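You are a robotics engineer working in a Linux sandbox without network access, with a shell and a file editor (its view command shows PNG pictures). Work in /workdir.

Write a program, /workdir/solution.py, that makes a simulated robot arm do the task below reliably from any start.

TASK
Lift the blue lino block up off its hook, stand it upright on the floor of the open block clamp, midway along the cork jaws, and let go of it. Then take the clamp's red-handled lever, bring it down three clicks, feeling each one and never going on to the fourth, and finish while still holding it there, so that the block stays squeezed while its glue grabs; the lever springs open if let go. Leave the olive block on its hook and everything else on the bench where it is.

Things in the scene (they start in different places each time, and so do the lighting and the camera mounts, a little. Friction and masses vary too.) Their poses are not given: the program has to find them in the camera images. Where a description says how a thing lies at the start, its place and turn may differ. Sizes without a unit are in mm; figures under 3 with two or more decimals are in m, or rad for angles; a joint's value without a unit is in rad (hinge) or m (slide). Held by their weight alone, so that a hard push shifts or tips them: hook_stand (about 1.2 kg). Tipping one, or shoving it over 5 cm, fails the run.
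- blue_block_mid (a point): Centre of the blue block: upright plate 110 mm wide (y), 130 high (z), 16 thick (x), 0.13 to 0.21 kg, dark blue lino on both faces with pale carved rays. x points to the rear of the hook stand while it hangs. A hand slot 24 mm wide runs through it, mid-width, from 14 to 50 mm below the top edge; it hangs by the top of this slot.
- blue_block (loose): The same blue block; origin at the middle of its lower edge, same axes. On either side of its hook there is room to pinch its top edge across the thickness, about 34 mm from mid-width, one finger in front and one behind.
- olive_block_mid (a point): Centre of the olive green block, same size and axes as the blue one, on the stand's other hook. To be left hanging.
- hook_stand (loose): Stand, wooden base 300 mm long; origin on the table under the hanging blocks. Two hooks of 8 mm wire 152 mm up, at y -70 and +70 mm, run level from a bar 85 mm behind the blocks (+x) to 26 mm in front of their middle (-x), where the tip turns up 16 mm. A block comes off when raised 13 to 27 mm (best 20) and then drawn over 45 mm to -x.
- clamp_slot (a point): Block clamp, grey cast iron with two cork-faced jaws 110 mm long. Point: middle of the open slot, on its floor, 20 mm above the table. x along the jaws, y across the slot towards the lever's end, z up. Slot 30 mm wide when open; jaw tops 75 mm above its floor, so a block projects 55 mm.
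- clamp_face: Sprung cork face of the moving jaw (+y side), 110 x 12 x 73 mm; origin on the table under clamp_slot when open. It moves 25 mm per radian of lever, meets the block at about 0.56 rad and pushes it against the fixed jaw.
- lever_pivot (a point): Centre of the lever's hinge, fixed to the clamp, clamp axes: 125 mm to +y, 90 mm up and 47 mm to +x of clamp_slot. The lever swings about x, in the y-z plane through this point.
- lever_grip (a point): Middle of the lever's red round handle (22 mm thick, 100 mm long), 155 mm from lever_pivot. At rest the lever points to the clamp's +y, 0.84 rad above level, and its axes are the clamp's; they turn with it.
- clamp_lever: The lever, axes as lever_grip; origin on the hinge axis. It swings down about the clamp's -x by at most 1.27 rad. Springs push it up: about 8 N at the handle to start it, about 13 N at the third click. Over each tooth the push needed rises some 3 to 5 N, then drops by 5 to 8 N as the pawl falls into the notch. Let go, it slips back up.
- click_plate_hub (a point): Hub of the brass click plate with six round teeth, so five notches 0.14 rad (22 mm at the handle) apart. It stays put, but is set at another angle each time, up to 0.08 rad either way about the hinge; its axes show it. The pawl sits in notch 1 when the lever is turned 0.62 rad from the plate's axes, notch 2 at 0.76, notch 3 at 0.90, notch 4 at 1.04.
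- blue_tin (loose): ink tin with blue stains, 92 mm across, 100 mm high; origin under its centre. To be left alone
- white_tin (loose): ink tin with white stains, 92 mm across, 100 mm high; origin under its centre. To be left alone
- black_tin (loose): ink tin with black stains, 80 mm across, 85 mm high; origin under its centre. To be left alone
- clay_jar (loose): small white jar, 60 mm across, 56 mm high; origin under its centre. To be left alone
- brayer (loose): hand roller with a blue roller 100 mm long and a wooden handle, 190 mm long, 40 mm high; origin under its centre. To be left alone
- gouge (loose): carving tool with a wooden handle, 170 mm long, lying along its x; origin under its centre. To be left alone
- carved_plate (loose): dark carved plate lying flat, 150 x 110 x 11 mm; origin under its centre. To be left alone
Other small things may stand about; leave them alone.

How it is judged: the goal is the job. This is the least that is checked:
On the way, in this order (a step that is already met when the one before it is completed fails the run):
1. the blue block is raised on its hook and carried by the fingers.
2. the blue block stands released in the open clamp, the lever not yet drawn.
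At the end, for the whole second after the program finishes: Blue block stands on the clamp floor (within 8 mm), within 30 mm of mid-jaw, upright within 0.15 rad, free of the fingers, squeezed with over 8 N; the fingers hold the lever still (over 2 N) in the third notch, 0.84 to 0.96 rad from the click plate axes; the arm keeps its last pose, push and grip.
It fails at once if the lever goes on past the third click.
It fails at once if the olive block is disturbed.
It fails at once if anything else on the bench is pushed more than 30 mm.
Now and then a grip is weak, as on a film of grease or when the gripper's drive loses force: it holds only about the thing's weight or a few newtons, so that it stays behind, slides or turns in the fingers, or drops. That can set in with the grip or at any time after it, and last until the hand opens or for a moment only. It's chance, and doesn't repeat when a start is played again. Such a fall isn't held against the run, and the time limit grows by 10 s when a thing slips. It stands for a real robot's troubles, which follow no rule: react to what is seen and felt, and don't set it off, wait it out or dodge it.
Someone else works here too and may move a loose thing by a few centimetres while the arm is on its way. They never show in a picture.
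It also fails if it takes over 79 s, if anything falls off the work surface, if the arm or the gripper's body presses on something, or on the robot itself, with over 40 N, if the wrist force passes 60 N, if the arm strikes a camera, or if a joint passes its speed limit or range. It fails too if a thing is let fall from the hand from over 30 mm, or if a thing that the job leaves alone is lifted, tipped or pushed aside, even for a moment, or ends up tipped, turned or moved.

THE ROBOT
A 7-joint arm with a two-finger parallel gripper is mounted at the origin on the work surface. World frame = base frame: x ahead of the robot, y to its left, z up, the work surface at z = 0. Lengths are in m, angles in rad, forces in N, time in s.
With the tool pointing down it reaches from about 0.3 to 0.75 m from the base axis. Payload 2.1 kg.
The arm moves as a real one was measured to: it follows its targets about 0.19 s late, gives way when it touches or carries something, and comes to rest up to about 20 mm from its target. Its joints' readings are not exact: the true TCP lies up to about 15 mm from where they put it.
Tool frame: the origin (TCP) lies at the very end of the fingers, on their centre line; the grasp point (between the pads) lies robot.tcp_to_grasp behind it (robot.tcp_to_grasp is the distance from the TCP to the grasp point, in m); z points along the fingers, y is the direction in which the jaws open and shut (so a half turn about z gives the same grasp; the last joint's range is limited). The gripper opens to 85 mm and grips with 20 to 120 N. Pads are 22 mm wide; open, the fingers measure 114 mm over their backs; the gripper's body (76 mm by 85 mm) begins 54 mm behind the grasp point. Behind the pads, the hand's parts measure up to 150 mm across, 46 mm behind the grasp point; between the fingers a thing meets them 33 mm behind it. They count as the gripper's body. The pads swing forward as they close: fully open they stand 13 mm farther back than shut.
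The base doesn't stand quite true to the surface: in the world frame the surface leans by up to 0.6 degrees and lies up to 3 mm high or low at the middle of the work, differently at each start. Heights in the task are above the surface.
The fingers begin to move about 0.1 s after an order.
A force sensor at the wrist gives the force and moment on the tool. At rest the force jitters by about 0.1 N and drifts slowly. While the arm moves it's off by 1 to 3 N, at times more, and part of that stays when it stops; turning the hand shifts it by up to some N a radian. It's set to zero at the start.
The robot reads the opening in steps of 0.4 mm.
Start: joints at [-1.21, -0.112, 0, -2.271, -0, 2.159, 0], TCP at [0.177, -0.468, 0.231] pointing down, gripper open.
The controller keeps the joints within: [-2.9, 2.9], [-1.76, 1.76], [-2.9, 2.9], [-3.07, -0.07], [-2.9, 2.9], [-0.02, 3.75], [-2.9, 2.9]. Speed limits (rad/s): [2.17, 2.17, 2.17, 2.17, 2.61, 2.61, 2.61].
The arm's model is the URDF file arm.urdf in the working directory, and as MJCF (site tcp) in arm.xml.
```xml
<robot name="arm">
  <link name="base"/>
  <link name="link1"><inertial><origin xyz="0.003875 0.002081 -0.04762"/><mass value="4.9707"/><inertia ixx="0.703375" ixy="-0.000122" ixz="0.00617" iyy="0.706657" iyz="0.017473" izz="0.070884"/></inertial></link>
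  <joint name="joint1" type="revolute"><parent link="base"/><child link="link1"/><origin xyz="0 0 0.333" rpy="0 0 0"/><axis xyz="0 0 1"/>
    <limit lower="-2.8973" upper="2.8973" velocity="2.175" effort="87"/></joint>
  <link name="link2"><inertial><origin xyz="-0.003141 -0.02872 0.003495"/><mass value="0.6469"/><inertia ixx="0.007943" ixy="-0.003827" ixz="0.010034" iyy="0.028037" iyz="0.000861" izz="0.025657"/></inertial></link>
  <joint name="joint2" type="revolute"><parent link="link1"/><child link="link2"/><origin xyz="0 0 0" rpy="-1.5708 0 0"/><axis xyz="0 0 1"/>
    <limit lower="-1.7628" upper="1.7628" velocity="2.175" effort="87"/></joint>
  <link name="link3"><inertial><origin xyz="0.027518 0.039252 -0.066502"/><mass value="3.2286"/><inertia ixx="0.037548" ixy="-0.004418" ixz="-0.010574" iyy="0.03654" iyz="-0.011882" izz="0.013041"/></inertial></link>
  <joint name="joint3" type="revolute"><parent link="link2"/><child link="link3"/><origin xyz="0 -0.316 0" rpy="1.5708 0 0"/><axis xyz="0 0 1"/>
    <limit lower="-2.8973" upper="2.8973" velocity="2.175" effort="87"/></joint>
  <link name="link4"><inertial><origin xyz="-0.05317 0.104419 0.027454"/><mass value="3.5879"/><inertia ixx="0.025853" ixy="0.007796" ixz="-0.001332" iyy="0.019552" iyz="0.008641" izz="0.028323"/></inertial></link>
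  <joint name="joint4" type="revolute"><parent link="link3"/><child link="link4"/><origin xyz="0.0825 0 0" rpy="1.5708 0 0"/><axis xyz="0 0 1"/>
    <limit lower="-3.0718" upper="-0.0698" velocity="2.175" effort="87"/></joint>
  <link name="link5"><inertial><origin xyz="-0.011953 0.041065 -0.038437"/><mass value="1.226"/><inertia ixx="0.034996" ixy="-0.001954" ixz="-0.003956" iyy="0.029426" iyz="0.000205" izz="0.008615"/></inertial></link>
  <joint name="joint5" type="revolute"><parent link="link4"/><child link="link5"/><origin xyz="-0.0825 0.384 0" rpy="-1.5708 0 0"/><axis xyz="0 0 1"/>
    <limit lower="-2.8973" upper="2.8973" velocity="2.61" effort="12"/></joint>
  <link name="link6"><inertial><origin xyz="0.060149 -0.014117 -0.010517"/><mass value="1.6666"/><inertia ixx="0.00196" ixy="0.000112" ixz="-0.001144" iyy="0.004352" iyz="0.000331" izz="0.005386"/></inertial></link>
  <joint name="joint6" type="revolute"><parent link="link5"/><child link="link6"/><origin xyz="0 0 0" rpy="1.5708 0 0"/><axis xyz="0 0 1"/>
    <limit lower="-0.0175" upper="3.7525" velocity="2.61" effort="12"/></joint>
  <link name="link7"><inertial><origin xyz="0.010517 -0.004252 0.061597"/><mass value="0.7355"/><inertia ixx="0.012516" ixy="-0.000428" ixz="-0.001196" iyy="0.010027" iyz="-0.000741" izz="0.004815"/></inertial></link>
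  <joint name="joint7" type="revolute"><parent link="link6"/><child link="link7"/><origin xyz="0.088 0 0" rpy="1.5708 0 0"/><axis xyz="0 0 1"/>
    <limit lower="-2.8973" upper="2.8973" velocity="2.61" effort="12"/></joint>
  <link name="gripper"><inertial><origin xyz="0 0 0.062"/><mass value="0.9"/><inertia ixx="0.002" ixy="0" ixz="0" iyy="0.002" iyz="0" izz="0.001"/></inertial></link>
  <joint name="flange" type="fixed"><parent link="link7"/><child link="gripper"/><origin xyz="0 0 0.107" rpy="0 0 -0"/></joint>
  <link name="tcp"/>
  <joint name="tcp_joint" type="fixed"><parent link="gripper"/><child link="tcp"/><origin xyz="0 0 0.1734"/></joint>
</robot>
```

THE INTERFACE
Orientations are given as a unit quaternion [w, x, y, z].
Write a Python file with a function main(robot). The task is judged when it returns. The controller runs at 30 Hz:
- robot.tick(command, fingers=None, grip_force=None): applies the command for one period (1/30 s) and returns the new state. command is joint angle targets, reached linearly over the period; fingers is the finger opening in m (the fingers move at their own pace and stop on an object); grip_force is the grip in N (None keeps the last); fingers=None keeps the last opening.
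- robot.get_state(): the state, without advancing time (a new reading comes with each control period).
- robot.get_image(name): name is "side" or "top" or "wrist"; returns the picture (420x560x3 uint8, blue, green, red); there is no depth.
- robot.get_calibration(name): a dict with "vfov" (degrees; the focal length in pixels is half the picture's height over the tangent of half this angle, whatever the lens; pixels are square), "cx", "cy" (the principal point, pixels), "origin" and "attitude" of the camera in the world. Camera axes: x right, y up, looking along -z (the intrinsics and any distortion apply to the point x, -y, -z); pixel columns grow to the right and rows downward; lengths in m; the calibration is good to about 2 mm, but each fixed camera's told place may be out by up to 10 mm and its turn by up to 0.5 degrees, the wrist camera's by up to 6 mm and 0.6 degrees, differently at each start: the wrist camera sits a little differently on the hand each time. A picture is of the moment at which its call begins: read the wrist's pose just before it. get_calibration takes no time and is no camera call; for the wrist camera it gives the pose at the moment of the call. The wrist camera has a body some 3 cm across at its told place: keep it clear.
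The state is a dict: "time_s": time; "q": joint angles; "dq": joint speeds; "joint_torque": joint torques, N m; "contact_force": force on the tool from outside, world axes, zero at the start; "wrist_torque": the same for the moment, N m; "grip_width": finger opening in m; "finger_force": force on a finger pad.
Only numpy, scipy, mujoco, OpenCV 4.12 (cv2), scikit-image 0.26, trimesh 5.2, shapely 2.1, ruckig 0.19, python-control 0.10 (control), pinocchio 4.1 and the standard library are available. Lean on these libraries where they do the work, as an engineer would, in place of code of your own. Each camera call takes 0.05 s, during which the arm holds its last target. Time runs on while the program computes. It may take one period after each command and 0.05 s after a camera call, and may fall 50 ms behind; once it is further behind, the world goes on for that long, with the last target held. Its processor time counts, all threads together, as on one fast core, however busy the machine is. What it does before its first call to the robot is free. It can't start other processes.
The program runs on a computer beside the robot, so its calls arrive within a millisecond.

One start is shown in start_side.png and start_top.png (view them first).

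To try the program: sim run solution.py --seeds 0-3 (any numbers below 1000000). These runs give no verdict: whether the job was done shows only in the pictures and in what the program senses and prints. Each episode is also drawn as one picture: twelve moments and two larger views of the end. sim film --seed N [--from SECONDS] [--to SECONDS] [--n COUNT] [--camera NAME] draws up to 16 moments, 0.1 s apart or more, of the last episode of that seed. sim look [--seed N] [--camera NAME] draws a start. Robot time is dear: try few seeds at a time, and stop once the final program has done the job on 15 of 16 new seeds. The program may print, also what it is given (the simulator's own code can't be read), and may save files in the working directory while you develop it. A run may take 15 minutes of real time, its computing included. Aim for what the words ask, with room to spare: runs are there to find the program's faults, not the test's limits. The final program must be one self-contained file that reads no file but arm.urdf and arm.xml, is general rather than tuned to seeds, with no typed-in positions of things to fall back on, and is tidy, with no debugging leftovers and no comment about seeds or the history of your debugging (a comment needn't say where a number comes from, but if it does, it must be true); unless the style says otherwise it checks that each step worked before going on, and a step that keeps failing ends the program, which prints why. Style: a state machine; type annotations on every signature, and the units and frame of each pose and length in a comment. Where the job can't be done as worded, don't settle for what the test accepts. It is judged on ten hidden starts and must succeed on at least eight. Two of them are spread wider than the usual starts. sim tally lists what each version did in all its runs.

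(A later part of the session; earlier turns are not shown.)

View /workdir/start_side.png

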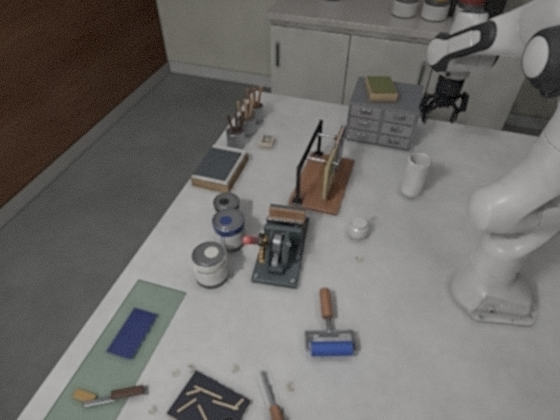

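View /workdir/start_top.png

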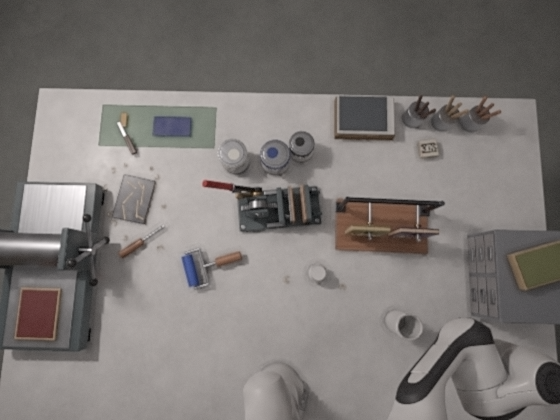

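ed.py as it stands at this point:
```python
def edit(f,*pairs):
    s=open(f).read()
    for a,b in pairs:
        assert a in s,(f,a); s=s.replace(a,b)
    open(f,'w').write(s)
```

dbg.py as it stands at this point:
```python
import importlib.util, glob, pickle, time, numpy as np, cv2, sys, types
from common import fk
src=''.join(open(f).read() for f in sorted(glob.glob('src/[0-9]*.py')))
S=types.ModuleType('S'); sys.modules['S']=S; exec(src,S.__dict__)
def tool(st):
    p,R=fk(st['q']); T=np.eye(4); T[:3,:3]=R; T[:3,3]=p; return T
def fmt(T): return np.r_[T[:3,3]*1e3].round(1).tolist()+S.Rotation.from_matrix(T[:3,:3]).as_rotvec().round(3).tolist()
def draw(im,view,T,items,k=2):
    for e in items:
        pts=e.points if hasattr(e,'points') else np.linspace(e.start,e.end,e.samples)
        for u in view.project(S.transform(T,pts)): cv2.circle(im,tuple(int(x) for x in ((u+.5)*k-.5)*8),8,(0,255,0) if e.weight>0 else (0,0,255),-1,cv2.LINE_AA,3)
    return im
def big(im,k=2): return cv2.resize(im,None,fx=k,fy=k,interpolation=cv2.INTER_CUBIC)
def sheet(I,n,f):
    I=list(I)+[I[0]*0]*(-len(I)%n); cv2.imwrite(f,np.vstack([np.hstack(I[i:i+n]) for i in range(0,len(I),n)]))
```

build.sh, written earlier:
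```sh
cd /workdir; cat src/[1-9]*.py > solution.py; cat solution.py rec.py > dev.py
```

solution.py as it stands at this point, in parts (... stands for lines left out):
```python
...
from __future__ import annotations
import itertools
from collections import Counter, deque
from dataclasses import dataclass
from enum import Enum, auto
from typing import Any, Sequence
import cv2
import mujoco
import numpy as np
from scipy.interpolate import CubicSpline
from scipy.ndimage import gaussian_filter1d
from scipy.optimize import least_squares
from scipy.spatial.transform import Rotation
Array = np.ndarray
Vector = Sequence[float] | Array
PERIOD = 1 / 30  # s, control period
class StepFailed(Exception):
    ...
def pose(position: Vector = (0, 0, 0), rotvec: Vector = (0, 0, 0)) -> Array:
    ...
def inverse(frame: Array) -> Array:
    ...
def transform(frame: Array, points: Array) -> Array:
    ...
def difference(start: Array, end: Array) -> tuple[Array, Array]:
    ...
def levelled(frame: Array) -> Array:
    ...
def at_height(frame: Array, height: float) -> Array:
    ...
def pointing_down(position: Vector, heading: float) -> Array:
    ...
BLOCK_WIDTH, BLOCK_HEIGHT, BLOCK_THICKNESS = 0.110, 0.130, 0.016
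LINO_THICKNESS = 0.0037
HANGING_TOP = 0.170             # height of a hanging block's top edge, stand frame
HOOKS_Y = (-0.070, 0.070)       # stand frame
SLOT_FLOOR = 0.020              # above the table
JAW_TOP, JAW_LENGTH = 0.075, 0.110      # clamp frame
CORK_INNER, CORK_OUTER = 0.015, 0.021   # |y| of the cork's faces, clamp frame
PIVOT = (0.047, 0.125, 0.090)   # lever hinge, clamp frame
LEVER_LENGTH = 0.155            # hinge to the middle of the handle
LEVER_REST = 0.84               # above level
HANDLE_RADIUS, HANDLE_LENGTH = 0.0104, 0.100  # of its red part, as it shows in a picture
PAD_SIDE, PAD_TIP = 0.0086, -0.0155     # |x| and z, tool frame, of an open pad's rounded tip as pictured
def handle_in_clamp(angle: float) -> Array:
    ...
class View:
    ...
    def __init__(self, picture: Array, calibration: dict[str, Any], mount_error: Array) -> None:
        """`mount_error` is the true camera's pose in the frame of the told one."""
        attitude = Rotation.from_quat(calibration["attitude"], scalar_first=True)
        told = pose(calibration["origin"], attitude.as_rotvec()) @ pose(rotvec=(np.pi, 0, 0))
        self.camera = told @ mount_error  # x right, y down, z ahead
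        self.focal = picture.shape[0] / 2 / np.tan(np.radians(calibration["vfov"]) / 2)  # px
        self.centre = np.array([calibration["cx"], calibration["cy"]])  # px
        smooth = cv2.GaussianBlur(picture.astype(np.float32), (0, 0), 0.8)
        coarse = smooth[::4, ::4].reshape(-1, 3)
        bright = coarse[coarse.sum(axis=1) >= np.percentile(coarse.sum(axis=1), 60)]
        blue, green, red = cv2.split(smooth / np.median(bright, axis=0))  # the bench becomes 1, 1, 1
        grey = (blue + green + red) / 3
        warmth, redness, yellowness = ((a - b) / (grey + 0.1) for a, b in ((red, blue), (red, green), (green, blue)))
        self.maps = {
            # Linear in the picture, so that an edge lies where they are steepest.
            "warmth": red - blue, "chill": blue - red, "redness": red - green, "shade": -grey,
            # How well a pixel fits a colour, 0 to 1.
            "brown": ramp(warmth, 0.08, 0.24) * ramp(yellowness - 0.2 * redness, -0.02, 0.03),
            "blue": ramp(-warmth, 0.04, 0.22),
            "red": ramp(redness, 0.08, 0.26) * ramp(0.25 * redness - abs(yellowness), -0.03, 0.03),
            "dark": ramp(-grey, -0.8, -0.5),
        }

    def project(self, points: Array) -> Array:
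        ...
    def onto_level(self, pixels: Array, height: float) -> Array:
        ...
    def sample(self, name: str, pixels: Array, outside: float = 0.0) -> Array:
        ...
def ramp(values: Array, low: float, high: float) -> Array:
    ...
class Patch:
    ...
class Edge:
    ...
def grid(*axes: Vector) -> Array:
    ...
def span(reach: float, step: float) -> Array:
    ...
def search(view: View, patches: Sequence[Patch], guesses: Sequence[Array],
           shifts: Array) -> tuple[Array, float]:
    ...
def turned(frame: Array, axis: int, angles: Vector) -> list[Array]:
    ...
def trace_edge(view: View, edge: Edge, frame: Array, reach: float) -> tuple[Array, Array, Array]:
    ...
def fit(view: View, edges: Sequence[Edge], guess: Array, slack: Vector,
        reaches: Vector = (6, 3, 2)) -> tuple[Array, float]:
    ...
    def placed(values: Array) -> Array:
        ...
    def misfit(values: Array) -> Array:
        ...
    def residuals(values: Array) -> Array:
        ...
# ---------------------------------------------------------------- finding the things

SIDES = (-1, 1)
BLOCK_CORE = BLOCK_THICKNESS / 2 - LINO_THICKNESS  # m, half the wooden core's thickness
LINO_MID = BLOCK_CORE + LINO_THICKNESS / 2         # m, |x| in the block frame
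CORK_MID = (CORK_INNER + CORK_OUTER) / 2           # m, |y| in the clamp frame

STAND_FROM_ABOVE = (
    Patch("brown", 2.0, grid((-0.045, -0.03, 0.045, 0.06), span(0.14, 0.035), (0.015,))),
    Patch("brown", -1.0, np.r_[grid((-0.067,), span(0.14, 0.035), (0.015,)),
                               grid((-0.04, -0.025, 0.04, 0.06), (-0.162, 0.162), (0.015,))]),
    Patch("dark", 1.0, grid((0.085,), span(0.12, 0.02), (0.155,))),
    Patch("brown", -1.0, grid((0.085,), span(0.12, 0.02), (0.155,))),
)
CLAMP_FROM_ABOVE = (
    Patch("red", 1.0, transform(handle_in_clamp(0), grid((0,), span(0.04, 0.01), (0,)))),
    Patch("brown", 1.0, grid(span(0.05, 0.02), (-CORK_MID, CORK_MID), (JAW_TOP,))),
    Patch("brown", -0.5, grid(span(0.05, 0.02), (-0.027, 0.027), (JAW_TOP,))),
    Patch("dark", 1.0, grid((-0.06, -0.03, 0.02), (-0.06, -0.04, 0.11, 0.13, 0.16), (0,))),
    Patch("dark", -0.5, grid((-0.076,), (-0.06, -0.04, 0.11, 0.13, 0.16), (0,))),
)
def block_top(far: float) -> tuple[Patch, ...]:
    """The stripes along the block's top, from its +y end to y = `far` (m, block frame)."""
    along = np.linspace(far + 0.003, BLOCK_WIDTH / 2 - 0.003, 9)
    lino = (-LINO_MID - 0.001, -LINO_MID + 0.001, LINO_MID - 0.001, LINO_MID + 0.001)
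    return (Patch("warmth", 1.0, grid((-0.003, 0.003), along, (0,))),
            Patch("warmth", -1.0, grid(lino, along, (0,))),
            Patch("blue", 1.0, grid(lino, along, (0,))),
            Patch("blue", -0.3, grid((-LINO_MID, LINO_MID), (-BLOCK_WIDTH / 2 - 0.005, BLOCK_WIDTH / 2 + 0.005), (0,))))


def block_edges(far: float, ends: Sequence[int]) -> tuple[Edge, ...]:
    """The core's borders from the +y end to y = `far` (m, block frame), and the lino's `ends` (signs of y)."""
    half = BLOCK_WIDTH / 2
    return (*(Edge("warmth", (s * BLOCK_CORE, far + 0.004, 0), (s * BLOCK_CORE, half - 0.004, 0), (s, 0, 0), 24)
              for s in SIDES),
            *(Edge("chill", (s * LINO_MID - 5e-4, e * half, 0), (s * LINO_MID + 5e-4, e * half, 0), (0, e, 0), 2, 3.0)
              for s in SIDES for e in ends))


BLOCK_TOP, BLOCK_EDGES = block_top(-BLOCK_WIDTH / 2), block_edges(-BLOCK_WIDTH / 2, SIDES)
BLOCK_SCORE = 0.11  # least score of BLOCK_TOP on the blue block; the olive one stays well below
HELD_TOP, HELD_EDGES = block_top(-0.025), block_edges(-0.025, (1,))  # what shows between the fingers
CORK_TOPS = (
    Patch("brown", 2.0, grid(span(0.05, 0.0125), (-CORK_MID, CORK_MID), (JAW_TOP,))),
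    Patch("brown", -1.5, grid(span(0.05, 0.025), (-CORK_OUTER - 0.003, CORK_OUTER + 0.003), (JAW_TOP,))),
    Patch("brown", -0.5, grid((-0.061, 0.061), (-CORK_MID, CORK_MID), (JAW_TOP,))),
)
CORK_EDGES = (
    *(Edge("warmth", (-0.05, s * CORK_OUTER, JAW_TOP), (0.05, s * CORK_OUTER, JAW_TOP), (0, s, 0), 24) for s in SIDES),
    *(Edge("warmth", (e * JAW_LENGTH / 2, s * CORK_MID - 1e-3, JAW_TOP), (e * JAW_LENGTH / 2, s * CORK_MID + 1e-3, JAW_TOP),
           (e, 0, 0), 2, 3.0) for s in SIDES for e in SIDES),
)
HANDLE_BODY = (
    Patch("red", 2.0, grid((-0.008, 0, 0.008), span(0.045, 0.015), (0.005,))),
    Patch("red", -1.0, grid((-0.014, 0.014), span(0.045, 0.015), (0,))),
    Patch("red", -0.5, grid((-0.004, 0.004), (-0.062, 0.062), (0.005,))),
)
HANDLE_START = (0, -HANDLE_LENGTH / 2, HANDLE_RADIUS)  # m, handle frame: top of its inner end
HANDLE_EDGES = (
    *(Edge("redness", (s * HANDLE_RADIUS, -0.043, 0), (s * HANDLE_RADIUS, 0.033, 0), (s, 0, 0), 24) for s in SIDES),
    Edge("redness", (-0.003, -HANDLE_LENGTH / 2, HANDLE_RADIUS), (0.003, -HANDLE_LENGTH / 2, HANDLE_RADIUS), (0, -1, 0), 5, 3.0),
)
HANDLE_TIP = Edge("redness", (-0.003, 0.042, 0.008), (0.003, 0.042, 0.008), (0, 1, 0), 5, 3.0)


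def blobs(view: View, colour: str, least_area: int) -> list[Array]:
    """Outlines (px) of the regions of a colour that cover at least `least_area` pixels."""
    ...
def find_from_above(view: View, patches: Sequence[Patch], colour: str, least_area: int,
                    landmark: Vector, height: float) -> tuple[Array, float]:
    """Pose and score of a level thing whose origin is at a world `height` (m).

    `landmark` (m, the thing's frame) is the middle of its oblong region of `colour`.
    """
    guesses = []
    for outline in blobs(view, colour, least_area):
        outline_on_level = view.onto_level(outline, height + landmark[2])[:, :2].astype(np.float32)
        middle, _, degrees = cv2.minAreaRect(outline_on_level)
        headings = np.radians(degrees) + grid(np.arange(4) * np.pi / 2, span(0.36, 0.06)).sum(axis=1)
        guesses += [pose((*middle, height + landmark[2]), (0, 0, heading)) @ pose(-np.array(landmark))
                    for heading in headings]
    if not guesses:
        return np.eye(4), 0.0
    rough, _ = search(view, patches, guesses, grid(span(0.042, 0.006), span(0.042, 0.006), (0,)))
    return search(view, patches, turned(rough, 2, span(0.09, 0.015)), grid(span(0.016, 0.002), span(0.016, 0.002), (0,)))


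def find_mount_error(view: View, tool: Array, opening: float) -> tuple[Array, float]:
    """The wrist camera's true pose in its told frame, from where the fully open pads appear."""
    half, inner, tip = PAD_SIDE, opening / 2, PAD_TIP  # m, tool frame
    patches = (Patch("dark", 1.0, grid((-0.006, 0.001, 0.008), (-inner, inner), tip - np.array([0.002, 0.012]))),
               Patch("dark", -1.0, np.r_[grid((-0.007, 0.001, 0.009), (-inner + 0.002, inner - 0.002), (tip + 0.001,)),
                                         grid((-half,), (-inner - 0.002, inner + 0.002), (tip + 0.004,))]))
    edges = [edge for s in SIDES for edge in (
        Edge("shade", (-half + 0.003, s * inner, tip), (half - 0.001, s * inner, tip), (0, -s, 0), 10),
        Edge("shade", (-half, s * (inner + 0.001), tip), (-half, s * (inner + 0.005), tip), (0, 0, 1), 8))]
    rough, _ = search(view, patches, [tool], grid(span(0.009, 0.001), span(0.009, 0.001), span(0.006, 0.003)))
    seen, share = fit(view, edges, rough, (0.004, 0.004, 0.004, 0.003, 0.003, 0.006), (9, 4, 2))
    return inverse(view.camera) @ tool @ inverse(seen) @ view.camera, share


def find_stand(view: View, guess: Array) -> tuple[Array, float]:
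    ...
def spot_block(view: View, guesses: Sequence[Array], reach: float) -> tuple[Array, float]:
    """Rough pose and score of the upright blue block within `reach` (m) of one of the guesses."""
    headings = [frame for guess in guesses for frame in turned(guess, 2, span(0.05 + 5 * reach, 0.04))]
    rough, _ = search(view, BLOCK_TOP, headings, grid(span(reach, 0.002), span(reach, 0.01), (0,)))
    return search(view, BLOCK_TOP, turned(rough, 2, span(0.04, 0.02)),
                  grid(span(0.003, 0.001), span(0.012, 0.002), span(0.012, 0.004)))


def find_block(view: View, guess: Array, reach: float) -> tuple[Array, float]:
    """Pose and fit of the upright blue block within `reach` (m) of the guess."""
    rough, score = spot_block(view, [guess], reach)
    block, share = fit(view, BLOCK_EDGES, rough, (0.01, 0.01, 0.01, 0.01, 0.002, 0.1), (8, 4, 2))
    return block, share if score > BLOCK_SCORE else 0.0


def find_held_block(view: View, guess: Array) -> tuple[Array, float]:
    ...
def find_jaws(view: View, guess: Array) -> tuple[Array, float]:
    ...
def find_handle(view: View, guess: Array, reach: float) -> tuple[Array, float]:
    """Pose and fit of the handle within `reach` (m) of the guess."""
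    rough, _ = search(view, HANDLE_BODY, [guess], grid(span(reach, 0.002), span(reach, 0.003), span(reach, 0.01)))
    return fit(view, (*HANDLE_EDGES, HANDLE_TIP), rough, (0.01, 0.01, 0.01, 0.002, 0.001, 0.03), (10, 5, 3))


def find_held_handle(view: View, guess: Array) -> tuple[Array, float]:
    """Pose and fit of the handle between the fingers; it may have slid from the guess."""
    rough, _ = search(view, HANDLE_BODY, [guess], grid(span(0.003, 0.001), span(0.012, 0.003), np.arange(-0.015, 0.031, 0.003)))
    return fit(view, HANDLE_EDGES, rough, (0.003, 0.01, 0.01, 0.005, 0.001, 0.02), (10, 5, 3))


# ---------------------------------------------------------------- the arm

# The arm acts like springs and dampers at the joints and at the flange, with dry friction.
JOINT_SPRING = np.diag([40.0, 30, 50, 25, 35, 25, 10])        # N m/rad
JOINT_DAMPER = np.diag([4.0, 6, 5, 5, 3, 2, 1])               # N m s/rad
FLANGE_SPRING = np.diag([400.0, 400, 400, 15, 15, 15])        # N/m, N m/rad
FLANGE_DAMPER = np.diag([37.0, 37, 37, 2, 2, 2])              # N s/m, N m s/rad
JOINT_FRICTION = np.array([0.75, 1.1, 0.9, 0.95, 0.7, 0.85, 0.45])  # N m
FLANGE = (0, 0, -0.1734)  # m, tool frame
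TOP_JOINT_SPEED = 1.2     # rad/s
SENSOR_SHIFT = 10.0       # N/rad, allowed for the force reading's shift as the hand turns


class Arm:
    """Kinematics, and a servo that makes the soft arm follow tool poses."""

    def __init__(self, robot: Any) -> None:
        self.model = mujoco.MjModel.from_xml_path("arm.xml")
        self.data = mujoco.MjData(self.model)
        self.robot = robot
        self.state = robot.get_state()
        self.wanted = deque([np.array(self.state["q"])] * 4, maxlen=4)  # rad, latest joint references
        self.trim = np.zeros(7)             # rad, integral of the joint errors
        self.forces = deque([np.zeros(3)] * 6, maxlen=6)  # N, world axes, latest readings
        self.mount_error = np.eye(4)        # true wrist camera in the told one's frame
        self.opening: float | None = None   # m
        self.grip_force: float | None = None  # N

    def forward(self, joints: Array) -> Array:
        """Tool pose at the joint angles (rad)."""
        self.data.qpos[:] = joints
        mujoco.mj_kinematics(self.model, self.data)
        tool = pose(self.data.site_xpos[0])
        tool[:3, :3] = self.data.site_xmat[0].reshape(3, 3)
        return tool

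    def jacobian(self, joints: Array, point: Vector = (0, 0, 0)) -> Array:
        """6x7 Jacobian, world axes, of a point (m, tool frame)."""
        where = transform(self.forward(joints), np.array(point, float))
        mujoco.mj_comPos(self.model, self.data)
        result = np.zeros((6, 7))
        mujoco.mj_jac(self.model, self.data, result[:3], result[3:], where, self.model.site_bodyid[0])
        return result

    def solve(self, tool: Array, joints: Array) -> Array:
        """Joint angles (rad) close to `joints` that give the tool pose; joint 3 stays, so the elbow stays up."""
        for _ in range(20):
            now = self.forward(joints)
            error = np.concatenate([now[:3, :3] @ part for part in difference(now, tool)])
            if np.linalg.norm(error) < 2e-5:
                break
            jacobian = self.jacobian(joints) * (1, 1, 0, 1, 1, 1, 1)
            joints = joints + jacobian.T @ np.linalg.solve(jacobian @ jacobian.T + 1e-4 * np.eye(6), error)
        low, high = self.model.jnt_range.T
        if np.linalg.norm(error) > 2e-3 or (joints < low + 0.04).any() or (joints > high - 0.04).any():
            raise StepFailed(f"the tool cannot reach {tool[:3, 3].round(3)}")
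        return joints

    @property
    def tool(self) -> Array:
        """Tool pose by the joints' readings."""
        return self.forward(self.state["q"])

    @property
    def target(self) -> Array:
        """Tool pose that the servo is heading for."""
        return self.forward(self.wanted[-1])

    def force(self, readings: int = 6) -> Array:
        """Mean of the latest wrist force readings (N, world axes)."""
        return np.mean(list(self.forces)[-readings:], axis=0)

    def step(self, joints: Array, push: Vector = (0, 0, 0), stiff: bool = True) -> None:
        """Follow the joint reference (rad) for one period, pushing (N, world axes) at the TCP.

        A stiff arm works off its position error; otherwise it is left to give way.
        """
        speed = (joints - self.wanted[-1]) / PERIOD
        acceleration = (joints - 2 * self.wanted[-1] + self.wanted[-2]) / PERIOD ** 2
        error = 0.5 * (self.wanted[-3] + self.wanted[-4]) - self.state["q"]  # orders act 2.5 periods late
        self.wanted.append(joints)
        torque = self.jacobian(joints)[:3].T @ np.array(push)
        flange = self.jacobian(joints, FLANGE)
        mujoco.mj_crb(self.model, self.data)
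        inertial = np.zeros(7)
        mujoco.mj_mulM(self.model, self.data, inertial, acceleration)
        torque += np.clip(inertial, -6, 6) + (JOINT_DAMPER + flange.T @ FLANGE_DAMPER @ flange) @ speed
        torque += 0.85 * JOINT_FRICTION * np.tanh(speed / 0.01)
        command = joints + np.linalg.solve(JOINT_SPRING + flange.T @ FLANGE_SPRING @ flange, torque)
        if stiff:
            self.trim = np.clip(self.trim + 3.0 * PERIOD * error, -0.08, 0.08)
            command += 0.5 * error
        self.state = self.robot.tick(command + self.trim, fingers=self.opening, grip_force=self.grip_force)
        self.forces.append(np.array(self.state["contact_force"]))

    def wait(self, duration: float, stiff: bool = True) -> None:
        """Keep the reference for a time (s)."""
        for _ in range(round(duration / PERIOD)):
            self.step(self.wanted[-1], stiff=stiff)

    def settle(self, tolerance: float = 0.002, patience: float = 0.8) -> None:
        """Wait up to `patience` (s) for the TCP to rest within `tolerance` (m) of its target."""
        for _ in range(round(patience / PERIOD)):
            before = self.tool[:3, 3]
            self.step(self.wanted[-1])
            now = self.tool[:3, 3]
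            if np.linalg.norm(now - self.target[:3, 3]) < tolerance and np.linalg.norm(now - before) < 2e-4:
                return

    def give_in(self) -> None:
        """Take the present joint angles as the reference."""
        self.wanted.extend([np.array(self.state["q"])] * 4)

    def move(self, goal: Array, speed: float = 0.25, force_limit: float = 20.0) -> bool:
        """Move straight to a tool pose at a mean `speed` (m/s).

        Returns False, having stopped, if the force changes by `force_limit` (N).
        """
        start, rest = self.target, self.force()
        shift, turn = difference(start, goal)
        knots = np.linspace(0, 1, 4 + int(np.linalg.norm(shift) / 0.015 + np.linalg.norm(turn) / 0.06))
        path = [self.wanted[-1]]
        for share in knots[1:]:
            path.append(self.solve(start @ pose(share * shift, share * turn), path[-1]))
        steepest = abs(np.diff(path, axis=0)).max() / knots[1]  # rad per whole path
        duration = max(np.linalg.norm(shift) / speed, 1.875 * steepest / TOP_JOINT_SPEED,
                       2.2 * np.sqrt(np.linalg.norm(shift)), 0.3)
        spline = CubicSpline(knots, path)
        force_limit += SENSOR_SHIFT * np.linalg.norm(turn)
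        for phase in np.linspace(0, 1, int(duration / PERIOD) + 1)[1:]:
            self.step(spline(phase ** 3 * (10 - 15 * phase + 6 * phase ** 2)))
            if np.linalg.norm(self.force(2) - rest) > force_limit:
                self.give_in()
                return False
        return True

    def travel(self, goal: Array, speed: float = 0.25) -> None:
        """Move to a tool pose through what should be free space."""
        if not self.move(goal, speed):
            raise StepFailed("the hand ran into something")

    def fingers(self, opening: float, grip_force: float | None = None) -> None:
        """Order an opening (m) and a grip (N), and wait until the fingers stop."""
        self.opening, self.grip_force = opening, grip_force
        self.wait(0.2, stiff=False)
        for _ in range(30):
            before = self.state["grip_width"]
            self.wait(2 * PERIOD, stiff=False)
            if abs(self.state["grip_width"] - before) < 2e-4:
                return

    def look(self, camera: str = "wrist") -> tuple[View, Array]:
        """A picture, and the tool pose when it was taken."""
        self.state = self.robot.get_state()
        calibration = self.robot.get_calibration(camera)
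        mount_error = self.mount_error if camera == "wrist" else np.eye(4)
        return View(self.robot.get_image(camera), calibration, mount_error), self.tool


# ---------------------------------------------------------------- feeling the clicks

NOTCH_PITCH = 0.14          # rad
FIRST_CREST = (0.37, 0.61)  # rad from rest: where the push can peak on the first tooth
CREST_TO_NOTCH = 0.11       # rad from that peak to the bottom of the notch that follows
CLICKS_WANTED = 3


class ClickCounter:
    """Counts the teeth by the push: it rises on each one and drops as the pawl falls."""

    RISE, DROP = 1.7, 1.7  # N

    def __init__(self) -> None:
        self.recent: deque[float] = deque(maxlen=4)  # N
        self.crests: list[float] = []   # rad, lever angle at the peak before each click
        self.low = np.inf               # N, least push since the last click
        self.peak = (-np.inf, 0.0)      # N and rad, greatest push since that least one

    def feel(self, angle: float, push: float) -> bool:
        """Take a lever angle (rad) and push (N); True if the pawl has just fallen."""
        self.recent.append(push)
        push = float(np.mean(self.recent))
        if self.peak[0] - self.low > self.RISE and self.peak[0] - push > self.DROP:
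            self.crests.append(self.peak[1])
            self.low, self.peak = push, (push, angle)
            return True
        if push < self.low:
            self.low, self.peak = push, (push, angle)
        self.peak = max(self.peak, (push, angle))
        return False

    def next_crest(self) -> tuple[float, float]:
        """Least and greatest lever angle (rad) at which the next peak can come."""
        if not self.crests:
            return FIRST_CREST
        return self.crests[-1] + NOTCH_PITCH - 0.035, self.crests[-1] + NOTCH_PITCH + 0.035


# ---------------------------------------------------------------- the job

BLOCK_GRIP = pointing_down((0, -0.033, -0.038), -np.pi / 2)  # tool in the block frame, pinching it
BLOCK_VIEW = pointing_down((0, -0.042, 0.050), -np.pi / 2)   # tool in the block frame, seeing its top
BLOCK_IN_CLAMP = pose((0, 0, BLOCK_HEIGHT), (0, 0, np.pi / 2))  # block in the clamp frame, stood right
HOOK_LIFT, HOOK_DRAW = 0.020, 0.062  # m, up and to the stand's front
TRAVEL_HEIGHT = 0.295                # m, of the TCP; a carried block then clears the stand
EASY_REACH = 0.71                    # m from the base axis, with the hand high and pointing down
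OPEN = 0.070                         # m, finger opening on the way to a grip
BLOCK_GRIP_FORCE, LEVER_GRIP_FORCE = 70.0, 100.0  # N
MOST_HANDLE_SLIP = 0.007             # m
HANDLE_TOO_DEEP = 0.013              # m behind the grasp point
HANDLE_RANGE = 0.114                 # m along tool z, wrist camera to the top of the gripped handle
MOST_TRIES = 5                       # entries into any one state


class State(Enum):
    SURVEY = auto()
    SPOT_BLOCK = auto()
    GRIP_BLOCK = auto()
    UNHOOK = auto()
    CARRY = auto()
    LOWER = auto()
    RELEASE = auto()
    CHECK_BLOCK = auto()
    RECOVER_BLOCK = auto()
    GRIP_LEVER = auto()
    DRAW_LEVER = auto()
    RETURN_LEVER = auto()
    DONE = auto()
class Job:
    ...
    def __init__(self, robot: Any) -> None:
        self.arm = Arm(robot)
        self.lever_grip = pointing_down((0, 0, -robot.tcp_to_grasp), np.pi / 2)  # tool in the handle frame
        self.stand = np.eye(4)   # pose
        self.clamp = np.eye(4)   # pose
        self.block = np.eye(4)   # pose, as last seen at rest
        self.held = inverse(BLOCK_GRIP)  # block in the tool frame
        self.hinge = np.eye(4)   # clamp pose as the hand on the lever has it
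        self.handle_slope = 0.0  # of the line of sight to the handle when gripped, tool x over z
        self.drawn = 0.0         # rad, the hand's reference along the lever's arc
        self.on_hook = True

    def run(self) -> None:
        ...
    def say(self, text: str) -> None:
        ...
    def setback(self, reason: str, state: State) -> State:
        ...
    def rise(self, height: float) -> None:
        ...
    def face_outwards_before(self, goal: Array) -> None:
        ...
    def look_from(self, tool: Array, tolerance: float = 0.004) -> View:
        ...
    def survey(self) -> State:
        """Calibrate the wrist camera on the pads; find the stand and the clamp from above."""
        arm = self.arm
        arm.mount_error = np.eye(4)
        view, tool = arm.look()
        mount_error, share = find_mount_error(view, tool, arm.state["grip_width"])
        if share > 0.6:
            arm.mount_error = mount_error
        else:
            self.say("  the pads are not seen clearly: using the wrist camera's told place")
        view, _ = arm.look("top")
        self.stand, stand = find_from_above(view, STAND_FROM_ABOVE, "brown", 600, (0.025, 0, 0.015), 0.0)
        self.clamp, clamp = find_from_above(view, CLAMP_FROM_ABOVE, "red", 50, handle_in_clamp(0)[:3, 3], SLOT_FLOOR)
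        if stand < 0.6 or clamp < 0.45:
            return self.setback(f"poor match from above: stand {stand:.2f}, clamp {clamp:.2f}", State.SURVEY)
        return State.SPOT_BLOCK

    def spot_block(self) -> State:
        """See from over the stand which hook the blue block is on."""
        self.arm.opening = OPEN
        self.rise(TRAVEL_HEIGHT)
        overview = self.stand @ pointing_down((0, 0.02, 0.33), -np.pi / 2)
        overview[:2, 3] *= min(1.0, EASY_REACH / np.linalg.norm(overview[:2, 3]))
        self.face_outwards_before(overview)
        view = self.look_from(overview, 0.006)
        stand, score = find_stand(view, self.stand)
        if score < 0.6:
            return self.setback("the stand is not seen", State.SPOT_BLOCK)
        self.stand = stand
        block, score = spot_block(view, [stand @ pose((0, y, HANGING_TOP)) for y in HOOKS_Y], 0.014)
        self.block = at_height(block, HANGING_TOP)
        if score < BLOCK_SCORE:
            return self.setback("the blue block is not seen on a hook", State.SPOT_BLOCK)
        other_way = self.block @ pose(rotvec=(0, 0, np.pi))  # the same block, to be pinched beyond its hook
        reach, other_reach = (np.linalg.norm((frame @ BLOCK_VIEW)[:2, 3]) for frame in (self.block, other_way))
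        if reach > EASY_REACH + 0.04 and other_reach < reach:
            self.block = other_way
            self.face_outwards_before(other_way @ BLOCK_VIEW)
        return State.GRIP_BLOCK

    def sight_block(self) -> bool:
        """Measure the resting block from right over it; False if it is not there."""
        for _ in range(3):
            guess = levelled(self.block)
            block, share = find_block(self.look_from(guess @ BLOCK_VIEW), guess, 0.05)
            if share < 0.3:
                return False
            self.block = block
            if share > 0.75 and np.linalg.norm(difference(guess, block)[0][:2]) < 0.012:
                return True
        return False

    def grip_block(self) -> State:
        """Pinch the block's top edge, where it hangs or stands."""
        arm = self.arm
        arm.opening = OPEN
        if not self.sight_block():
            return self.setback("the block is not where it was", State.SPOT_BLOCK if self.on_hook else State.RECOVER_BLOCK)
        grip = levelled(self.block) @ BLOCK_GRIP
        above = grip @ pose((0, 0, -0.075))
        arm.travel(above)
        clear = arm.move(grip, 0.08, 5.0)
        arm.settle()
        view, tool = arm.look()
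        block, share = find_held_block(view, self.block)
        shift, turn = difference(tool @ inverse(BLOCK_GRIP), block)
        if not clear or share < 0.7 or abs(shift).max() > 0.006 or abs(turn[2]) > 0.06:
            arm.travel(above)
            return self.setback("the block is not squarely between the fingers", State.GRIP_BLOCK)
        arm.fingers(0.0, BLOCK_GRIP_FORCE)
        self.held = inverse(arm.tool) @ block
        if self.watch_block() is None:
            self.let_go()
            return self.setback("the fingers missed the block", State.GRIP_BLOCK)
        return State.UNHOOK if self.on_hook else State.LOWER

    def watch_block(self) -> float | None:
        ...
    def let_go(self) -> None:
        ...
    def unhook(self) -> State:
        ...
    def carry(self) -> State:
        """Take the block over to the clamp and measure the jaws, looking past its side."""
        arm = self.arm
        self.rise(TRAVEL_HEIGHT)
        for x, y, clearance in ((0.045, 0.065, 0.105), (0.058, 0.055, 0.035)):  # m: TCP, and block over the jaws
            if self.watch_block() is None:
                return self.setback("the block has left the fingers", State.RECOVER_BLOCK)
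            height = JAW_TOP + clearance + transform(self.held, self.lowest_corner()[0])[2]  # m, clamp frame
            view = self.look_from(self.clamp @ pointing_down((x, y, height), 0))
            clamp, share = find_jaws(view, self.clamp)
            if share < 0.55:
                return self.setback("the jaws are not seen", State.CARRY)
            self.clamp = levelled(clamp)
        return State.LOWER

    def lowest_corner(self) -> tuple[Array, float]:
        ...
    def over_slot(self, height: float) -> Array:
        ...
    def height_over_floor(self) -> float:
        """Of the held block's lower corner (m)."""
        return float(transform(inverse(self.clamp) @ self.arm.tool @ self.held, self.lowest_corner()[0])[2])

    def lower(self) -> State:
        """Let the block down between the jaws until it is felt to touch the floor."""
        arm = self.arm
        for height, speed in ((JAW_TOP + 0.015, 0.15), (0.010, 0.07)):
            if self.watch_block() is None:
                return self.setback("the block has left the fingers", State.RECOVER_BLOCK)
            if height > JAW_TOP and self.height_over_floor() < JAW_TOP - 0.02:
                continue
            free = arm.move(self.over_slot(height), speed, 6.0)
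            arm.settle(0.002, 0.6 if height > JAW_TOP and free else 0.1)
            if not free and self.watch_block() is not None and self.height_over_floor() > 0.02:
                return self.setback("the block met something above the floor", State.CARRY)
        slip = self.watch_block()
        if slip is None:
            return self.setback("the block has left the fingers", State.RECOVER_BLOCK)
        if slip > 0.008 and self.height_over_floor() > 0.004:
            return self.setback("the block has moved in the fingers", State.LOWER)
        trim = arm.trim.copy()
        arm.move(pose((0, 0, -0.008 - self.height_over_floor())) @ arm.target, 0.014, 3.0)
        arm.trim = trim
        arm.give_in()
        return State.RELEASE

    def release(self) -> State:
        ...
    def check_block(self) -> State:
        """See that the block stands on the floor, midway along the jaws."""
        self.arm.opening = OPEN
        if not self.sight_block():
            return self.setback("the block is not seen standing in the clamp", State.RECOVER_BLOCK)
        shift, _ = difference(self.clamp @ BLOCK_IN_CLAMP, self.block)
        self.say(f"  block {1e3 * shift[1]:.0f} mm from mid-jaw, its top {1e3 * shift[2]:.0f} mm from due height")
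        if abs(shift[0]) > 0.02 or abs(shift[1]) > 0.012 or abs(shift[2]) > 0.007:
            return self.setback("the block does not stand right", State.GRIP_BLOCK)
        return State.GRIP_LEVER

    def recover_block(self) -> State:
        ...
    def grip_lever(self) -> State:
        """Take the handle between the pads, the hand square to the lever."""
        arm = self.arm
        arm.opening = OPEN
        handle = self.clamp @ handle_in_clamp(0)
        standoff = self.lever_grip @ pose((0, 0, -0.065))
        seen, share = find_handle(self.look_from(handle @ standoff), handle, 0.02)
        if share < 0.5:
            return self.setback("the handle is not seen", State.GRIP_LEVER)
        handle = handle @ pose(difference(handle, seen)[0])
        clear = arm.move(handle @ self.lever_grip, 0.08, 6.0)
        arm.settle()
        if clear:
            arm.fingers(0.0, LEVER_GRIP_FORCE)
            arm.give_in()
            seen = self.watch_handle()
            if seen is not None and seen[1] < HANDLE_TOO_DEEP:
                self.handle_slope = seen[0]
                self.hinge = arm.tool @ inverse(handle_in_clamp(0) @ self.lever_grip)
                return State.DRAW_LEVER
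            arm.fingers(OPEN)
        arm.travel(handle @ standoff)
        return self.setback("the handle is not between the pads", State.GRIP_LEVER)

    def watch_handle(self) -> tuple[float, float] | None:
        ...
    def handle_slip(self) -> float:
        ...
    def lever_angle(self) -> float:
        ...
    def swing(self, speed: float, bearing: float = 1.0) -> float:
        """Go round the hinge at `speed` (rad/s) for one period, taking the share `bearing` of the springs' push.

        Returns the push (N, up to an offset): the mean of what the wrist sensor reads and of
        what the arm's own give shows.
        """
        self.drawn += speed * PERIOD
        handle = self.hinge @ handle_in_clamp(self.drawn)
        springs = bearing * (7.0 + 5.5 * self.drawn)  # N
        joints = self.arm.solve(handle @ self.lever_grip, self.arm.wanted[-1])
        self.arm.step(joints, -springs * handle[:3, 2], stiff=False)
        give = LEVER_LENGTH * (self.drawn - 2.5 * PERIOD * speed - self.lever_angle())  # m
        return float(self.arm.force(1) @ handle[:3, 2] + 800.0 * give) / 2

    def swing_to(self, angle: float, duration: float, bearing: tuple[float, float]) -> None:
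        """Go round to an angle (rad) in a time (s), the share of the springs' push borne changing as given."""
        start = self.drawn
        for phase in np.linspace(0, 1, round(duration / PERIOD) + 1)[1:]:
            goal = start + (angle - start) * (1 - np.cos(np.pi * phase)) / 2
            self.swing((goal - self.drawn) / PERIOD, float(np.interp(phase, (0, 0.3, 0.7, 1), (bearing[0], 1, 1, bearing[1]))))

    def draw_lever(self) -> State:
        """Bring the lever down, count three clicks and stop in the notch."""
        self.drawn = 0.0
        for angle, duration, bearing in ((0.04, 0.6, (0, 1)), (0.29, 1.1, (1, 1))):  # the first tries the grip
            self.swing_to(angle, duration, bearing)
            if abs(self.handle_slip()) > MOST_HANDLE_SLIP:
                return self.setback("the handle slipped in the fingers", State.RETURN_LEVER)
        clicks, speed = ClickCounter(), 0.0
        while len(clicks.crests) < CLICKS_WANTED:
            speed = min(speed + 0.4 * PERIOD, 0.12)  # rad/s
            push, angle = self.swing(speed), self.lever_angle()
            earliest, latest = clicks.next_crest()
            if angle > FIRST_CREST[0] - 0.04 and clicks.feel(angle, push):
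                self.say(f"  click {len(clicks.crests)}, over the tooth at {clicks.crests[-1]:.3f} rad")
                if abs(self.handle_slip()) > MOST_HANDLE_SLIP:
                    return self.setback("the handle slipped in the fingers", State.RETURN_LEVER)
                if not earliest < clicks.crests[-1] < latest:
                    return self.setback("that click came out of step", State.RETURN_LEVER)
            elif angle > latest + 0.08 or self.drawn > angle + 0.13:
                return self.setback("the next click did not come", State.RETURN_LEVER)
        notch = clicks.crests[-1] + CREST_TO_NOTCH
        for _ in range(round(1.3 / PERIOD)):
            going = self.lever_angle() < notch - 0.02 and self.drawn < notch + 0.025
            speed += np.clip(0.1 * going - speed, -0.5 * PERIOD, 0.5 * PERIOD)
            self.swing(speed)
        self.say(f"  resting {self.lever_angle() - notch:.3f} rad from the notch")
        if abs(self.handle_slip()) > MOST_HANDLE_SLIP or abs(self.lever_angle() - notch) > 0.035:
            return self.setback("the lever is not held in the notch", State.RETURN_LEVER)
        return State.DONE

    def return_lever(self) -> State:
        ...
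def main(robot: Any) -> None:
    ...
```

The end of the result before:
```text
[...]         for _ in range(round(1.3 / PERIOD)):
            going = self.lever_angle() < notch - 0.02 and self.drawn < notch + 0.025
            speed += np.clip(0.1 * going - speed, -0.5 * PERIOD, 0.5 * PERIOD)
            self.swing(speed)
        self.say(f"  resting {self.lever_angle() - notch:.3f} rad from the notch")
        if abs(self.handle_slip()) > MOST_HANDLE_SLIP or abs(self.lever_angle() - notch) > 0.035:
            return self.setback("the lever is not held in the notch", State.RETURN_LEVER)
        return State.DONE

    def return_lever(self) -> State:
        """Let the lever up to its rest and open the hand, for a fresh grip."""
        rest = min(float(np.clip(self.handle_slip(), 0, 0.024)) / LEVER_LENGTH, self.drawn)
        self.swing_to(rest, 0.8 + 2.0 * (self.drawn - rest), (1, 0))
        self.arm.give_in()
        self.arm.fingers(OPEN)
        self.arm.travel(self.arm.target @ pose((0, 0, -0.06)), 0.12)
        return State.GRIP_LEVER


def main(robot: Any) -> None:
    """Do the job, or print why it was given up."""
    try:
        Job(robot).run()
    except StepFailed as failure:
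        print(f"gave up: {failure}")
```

```bash
cd /workdir; python - <<'E'
from ed import edit
edit('src/2_vision.py',
('''        warmth, redness, yellowness = ((a - b) / (grey + 0.1) for a, b in ((red, blue), (red, green), (green, blue)))
''','''        warmth, redness, yellowness = np.array([red - blue, red - green, green - blue]) / (grey + 0.1)
'''),
('''    lino = (-LINO_MID - 0.001''','''    beyond = BLOCK_WIDTH / 2 + 0.005
    lino = (-LINO_MID - 0.001'''),("(-BLOCK_WIDTH / 2 - 0.005, BLOCK_WIDTH / 2 + 0.005)","(-beyond, beyond)"),
('''            *(Edge("chill", (s * LINO_MID - 5e-4, e * half, 0), (s * LINO_MID + 5e-4, e * half, 0), (0, e, 0), 2, 3.0)
              for s in SIDES for e in ends))''','''            *(Edge("chill", (s * LINO_MID - 5e-4, e * half, 0), (s * LINO_MID + 5e-4, e * half, 0),
                   (0, e, 0), 2, 3.0) for s in SIDES for e in ends))'''),
('''(0, s, 0), 24) for s in SIDES),
    *(Edge("warmth", (e * JAW_LENGTH / 2, s * CORK_MID - 1e-3, JAW_TOP), (e * JAW_LENGTH / 2, s * CORK_MID + 1e-3, JAW_TOP),
           (e, 0, 0), 2, 3.0) for s in SIDES for e in SIDES),''','''(0, s, 0), 24)
      for s in SIDES),
    *(Edge("warmth", (e * JAW_LENGTH / 2, s * CORK_MID - 1e-3, JAW_TOP),
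           (e * JAW_LENGTH / 2, s * CORK_MID + 1e-3, JAW_TOP), (e, 0, 0), 2, 3.0) for s in SIDES for e in SIDES),'''),
('''0.033, 0), (s, 0, 0), 24) for s in SIDES),
    Edge("redness", (-0.003, -HANDLE_LENGTH / 2, HANDLE_RADIUS), (0.003, -HANDLE_LENGTH / 2, HANDLE_RADIUS), (0, -1, 0), 5, 3.0),''','''0.033, 0), (s, 0, 0), 24)
      for s in SIDES),
    Edge("redness", (-0.003, *HANDLE_START[1:]), (0.003, *HANDLE_START[1:]), (0, -1, 0), 5, 3.0),'''),
("turned(rough, 2, span(0.09, 0.015)), grid(","turned(rough, 2, span(0.09, 0.015)),\n                  grid("),
("[guess], grid(span(0.003, 0.001), span(0.012","[guess],\n                      grid(span(0.003, 0.001), span(0.012"),
("[guess], grid(span(reach, 0.002), span(reach, 0.003)","[guess],\n                      grid(span(reach, 0.002), span(reach, 0.003)"),
('''    patches = (Patch("dark", 1.0, grid((-0.006, 0.001, 0.008), (-inner, inner), tip - np.array([0.002, 0.012]))),
               Patch("dark", -1.0, np.r_[grid((-0.007, 0.001, 0.009), (-inner + 0.002, inner - 0.002), (tip + 0.001,)),
                                         grid((-half,), (-inner - 0.002, inner + 0.002), (tip + 0.004,))]))
''','''    faces = grid((-0.006, 0.001, 0.008), (-inner, inner), (tip - 0.002, tip - 0.012))
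    between = grid((-0.007, 0.001, 0.009), (-inner + 0.002, inner - 0.002), (tip + 0.001,))
    ahead = grid((-half,), (-inner - 0.002, inner + 0.002), (tip + 0.004,))
    patches = (Patch("dark", 1.0, faces), Patch("dark", -1.0, np.r_[between, ahead]))
'''),
("STAND_FROM_ABOVE = (","# What each thing looks like; all points are in m, in that thing's own frame.\nSTAND_FROM_ABOVE = ("))
s=open('src/4_task.py').read().replace('SPOT_BLOCK','CHOOSE_HOOK').replace('def spot_block(self)','def choose_hook(self)'); open('src/4_task.py','w').write(s)
edit('src/4_task.py',
('''"red", 50, handle_in_clamp(0)[:3, 3], SLOT_FLOOR)''','''"red", 50,
                                            handle_in_clamp(0)[:3, 3], SLOT_FLOOR)'''),
('''"the block is not where it was", State''','''"the block is not where it was",
                                State'''),
('''            self.swing((goal - self.drawn) / PERIOD, float(np.interp(phase, (0, 0.3, 0.7, 1), (bearing[0], 1, 1, bearing[1]))))''','''            share = float(np.interp(phase, (0, 0.3, 0.7, 1), (bearing[0], 1, 1, bearing[1])))
            self.swing((goal - self.drawn) / PERIOD, share)'''),
('''"""Go round the hinge at `speed` (rad/s) for one period, taking the share `bearing` of the springs' push.''','''"""Go round the hinge at `speed` (rad/s) for one period, bearing a share of the springs' push.'''),
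("        seen, share = find_handle(self.look_from(handle @ standoff), handle, 0.02)","        found, share = find_handle(self.look_from(handle @ standoff), handle, 0.02)"),("difference(handle, seen)[0]","difference(handle, found)[0]"),
("        self.stand = np.eye(4)   # pose\n        self.clamp = np.eye(4)   # pose\n        self.block = np.eye(4)   # pose, as last seen at rest","        self.stand = np.eye(4)   # world pose\n        self.clamp = np.eye(4)   # world pose\n        self.block = np.eye(4)   # world pose, as last seen at rest"),
("# clamp pose as the hand on the lever has it","# the clamp's world pose, reckoned from the hand on the lever"),
('''        for height, speed in ((JAW_TOP + 0.015, 0.15), (0.010, 0.07)):''','''        for height, speed in ((JAW_TOP + 0.015, 0.15), (0.010, 0.07)):  # m over the floor, m/s'''),
('''"""Of the held block's lower corner (m)."""''','''"""Height (m, clamp frame) of the held block's lower corner."""'''),
("the first tries the grip","rad, s; the first tries the grip"),
("        if not self.sight_block():\n            return self.setback(\"the block is not seen standing","        if not self.sight_block():\n            return self.setback(\"the block is not seen standing"))
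E
sh build.sh; awk 'length>120{print FNR": "length}' solution.py; python -m pyflakes solution.py 2>&1 | head
cat > v.py <<'E'
from dbg import *
for f in sorted(glob.glob('d/r_*')):
    log,ims,notes=pickle.load(open(f,'rb'))
    J=[n for n in notes if n[1]=='find_jaws']
    if not J or J[-1][4]<.55: continue
    B=[n for n in notes if n[1]=='find_block' and n[0]>J[1][0]]
    if not B: continue
    n=B[0]; v=S.View(ims[n[2]][3],ims[n[2]][2],np.eye(4)); v.camera=n[5]; c,sh=S.fit(v,S.CORK_EDGES,S.levelled(J[1][3]),(.01,.01,.003,.001,.001,.1),(8,4,2))
    print(f,round(sh,2),fmt(S.inverse(c@S.BLOCK_IN_CLAMP)@n[3]))
E
python v.py
```

```text
solution.py:827:9: local variable 'arm' is assigned to but never used
d/r_139564387.pkl 1.0 [-3.6, -0.9, -0.3, 0.004, 0.0, -0.005]
d/r_34316728.pkl 1.0 [0.2, -11.1, 0.2, 0.011, 0.0, 0.01]
d/r_402591470.pkl 1.0 [-2.2, -4.7, -0.6, 0.003, -0.0, -0.022]
d/r_403574458.pkl 1.0 [-0.2, -4.4, -0.2, 0.003, 0.0, -0.011]
d/r_436662071.pkl 1.0 [-1.3, -5.4, -0.1, 0.008, -0.0, -0.017]
d/r_561078961.pkl 1.0 [-0.9, -3.2, -0.3, 0.009, 0.0, -0.002]
d/r_561112436.pkl 1.0 [-0.1, -6.6, 0.1, 0.007, 0.0, -0.018]
d/r_561408185.pkl 1.0 [-0.5, -5.7, 0.4, 0.006, 0.0, -0.017]
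d/r_564064855.pkl 1.0 [1.3, -0.5, -0.3, 0.007, -0.0, 0.0]
d/r_600093002.pkl 0.98 [-1.6, -4.2, -0.3, 0.008, 0.0, -0.008]
d/r_603523653.pkl 0.83 [3.3, -3.0, 0.1, 0.006, 0.0, -0.012]
d/r_603875826.pkl 1.0 [-2.2, -4.4, -1.0, 0.006, 0.0, -0.014]
d/r_604186331.pkl 1.0 [-0.1, -5.2, 0.9, 0.004, 0.0, -0.019]
d/r_783491390.pkl 1.0 [0.3, -3.7, -0.0, 0.006, -0.0, -0.012]
d/r_827447135.pkl 1.0 [-2.5, 0.8, -0.3, 0.004, -0.0, -0.01]
```

```bash
cd /workdir; sed -n 824,829p solution.py; python - <<'E'
from ed import edit
edit('src/4_task.py',('''looking past its side."""
        arm = self.arm
''','''looking past its side."""
'''))
E
sh build.sh; python -m pyflakes solution.py; sim run solution.py --seeds 100-107 > o.txt; grep -vE ' s  [A-Z_]+$|printed' o.txt
```

```text

    def carry(self) -> State:
        """Take the block over to the clamp and measure the jaws, looking past its side."""
        arm = self.arm
        self.rise(TRAVEL_HEIGHT)
        for x, y, clearance in ((0.045, 0.065, 0.105), (0.058, 0.055, 0.035)):  # m: TCP, and block over the jaws
seed 100: ran (32.89 s, 0.12 s of it while the program computed)
  peaks (forces smoothed over 0.04 s; joint_speed as a share of its limit): {'wrist_N': 16.28, 'joint_speed': 0.45}
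     18.3 s    block -5 mm from mid-jaw, its top -1 mm from due height
     27.7 s    click 1, over the tooth at 0.482 rad
     29.0 s    click 2, over the tooth at 0.612 rad
     30.2 s    click 3, over the tooth at 0.744 rad
     31.5 s    resting -0.002 rad from the notch
     31.5 s  done: holding the lever in its third notch
seed 101: ran (38.88 s, 0.33 s of it while the program computed)
  peaks (forces smoothed over 0.04 s; joint_speed as a share of its limit): {'wrist_N': 15.38, 'joint_speed': 0.46}
      9.0 s    the block slipped or caught on its hook
     23.9 s    block -1 mm from mid-jaw, its top 2 mm from due height
     33.7 s    click 1, over the tooth at 0.495 rad
     34.9 s    click 2, over the tooth at 0.630 rad
     36.2 s    click 3, over the tooth at 0.765 rad
     37.5 s    resting -0.001 rad from the notch
     37.5 s  done: holding the lever in its third notch
seed 102: ran (31.68 s, 0.17 s of it while the program computed)
  peaks (forces smoothed over 0.04 s; joint_speed as a share of its limit): {'wrist_N': 16.6, 'joint_speed': 0.54}
     16.4 s    block -2 mm from mid-jaw, its top 2 mm from due height
     26.5 s    click 1, over the tooth at 0.557 rad
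     27.7 s    click 2, over the tooth at 0.689 rad
     29.0 s    click 3, over the tooth at 0.820 rad
     30.3 s    resting -0.002 rad from the notch
     30.3 s  done: holding the lever in its third notch
seed 103: ran (32.62 s, 0.23 s of it while the program computed)
  peaks (forces smoothed over 0.04 s; joint_speed as a share of its limit): {'wrist_N': 15.49, 'joint_speed': 0.47}
      3.0 s    the blue block is not seen on a hook
      3.7 s    the blue block is not seen on a hook
     18.0 s    block -2 mm from mid-jaw, its top 1 mm from due height
     27.4 s    click 1, over the tooth at 0.429 rad
     28.6 s    click 2, over the tooth at 0.559 rad
     29.9 s    click 3, over the tooth at 0.692 rad
     31.3 s    resting -0.004 rad from the notch
     31.3 s  done: holding the lever in its third notch
seed 104: ran (30.87 s, 0.25 s of it while the program computed)
  peaks (forces smoothed over 0.04 s; joint_speed as a share of its limit): {'wrist_N': 15.87, 'joint_speed': 0.46}
     16.1 s    block -2 mm from mid-jaw, its top 1 mm from due height
     25.7 s    click 1, over the tooth at 0.477 rad
     26.9 s    click 2, over the tooth at 0.611 rad
     28.2 s    click 3, over the tooth at 0.742 rad
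     29.5 s    resting -0.002 rad from the notch
     29.5 s  done: holding the lever in its third notch
seed 105: ran (31.77 s, 0.18 s of it while the program computed)
  peaks (forces smoothed over 0.04 s; joint_speed as a share of its limit): {'wrist_N': 15.39, 'joint_speed': 0.52}
     16.6 s    block -3 mm from mid-jaw, its top 2 mm from due height
     26.5 s    click 1, over the tooth at 0.489 rad
     27.8 s    click 2, over the tooth at 0.624 rad
     29.1 s    click 3, over the tooth at 0.761 rad
     30.4 s    resting -0.004 rad from the notch
     30.4 s  done: holding the lever in its third notch
seed 106: ran (50.25 s, 0.18 s of it while the program computed)
  peaks (forces smoothed over 0.04 s; joint_speed as a share of its limit): {'wrist_N': 15.16, 'joint_speed': 0.53}
      8.8 s    the block slipped or caught on its hook
     22.4 s    block -8 mm from mid-jaw, its top 1 mm from due height
     31.9 s    click 1, over the tooth at 0.414 rad
     33.2 s    click 2, over the tooth at 0.544 rad
     34.4 s    click 3, over the tooth at 0.679 rad
     35.8 s    resting 0.001 rad from the notch
     35.8 s    the lever is not held in the notch
     45.0 s    click 1, over the tooth at 0.412 rad
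     46.2 s    click 2, over the tooth at 0.542 rad
     47.5 s    click 3, over the tooth at 0.676 rad
     48.9 s    resting -0.001 rad from the notch
     48.9 s  done: holding the lever in its third notch
seed 107: ran (32.69 s, 0.31 s of it while the program computed)
  peaks (forces smoothed over 0.04 s; joint_speed as a share of its limit): {'wrist_N': 16.66, 'joint_speed': 0.46}
     17.2 s    block -1 mm from mid-jaw, its top 0 mm from due height
     27.4 s    click 1, over the tooth at 0.555 rad
     28.7 s    click 2, over the tooth at 0.687 rad
     30.0 s    click 3, over the tooth at 0.820 rad
     31.3 s    resting -0.000 rad from the notch
     31.3 s  done: holding the lever in its third notch
seed 100 drawn, picture: /workdir/pics/film_37_100.png
seed 101 drawn, picture: /workdir/pics/film_37_101.png
seed 102 drawn, picture: /workdir/pics/film_37_102.png
seed 103 drawn, picture: /workdir/pics/film_37_103.png
seed 104 drawn, picture: /workdir/pics/film_37_104.png
seed 105 drawn, picture: /workdir/pics/film_37_105.png
seed 106 drawn, picture: /workdir/pics/film_37_106.png
seed 107 drawn, picture: /workdir/pics/film_37_107.png
8 run
```

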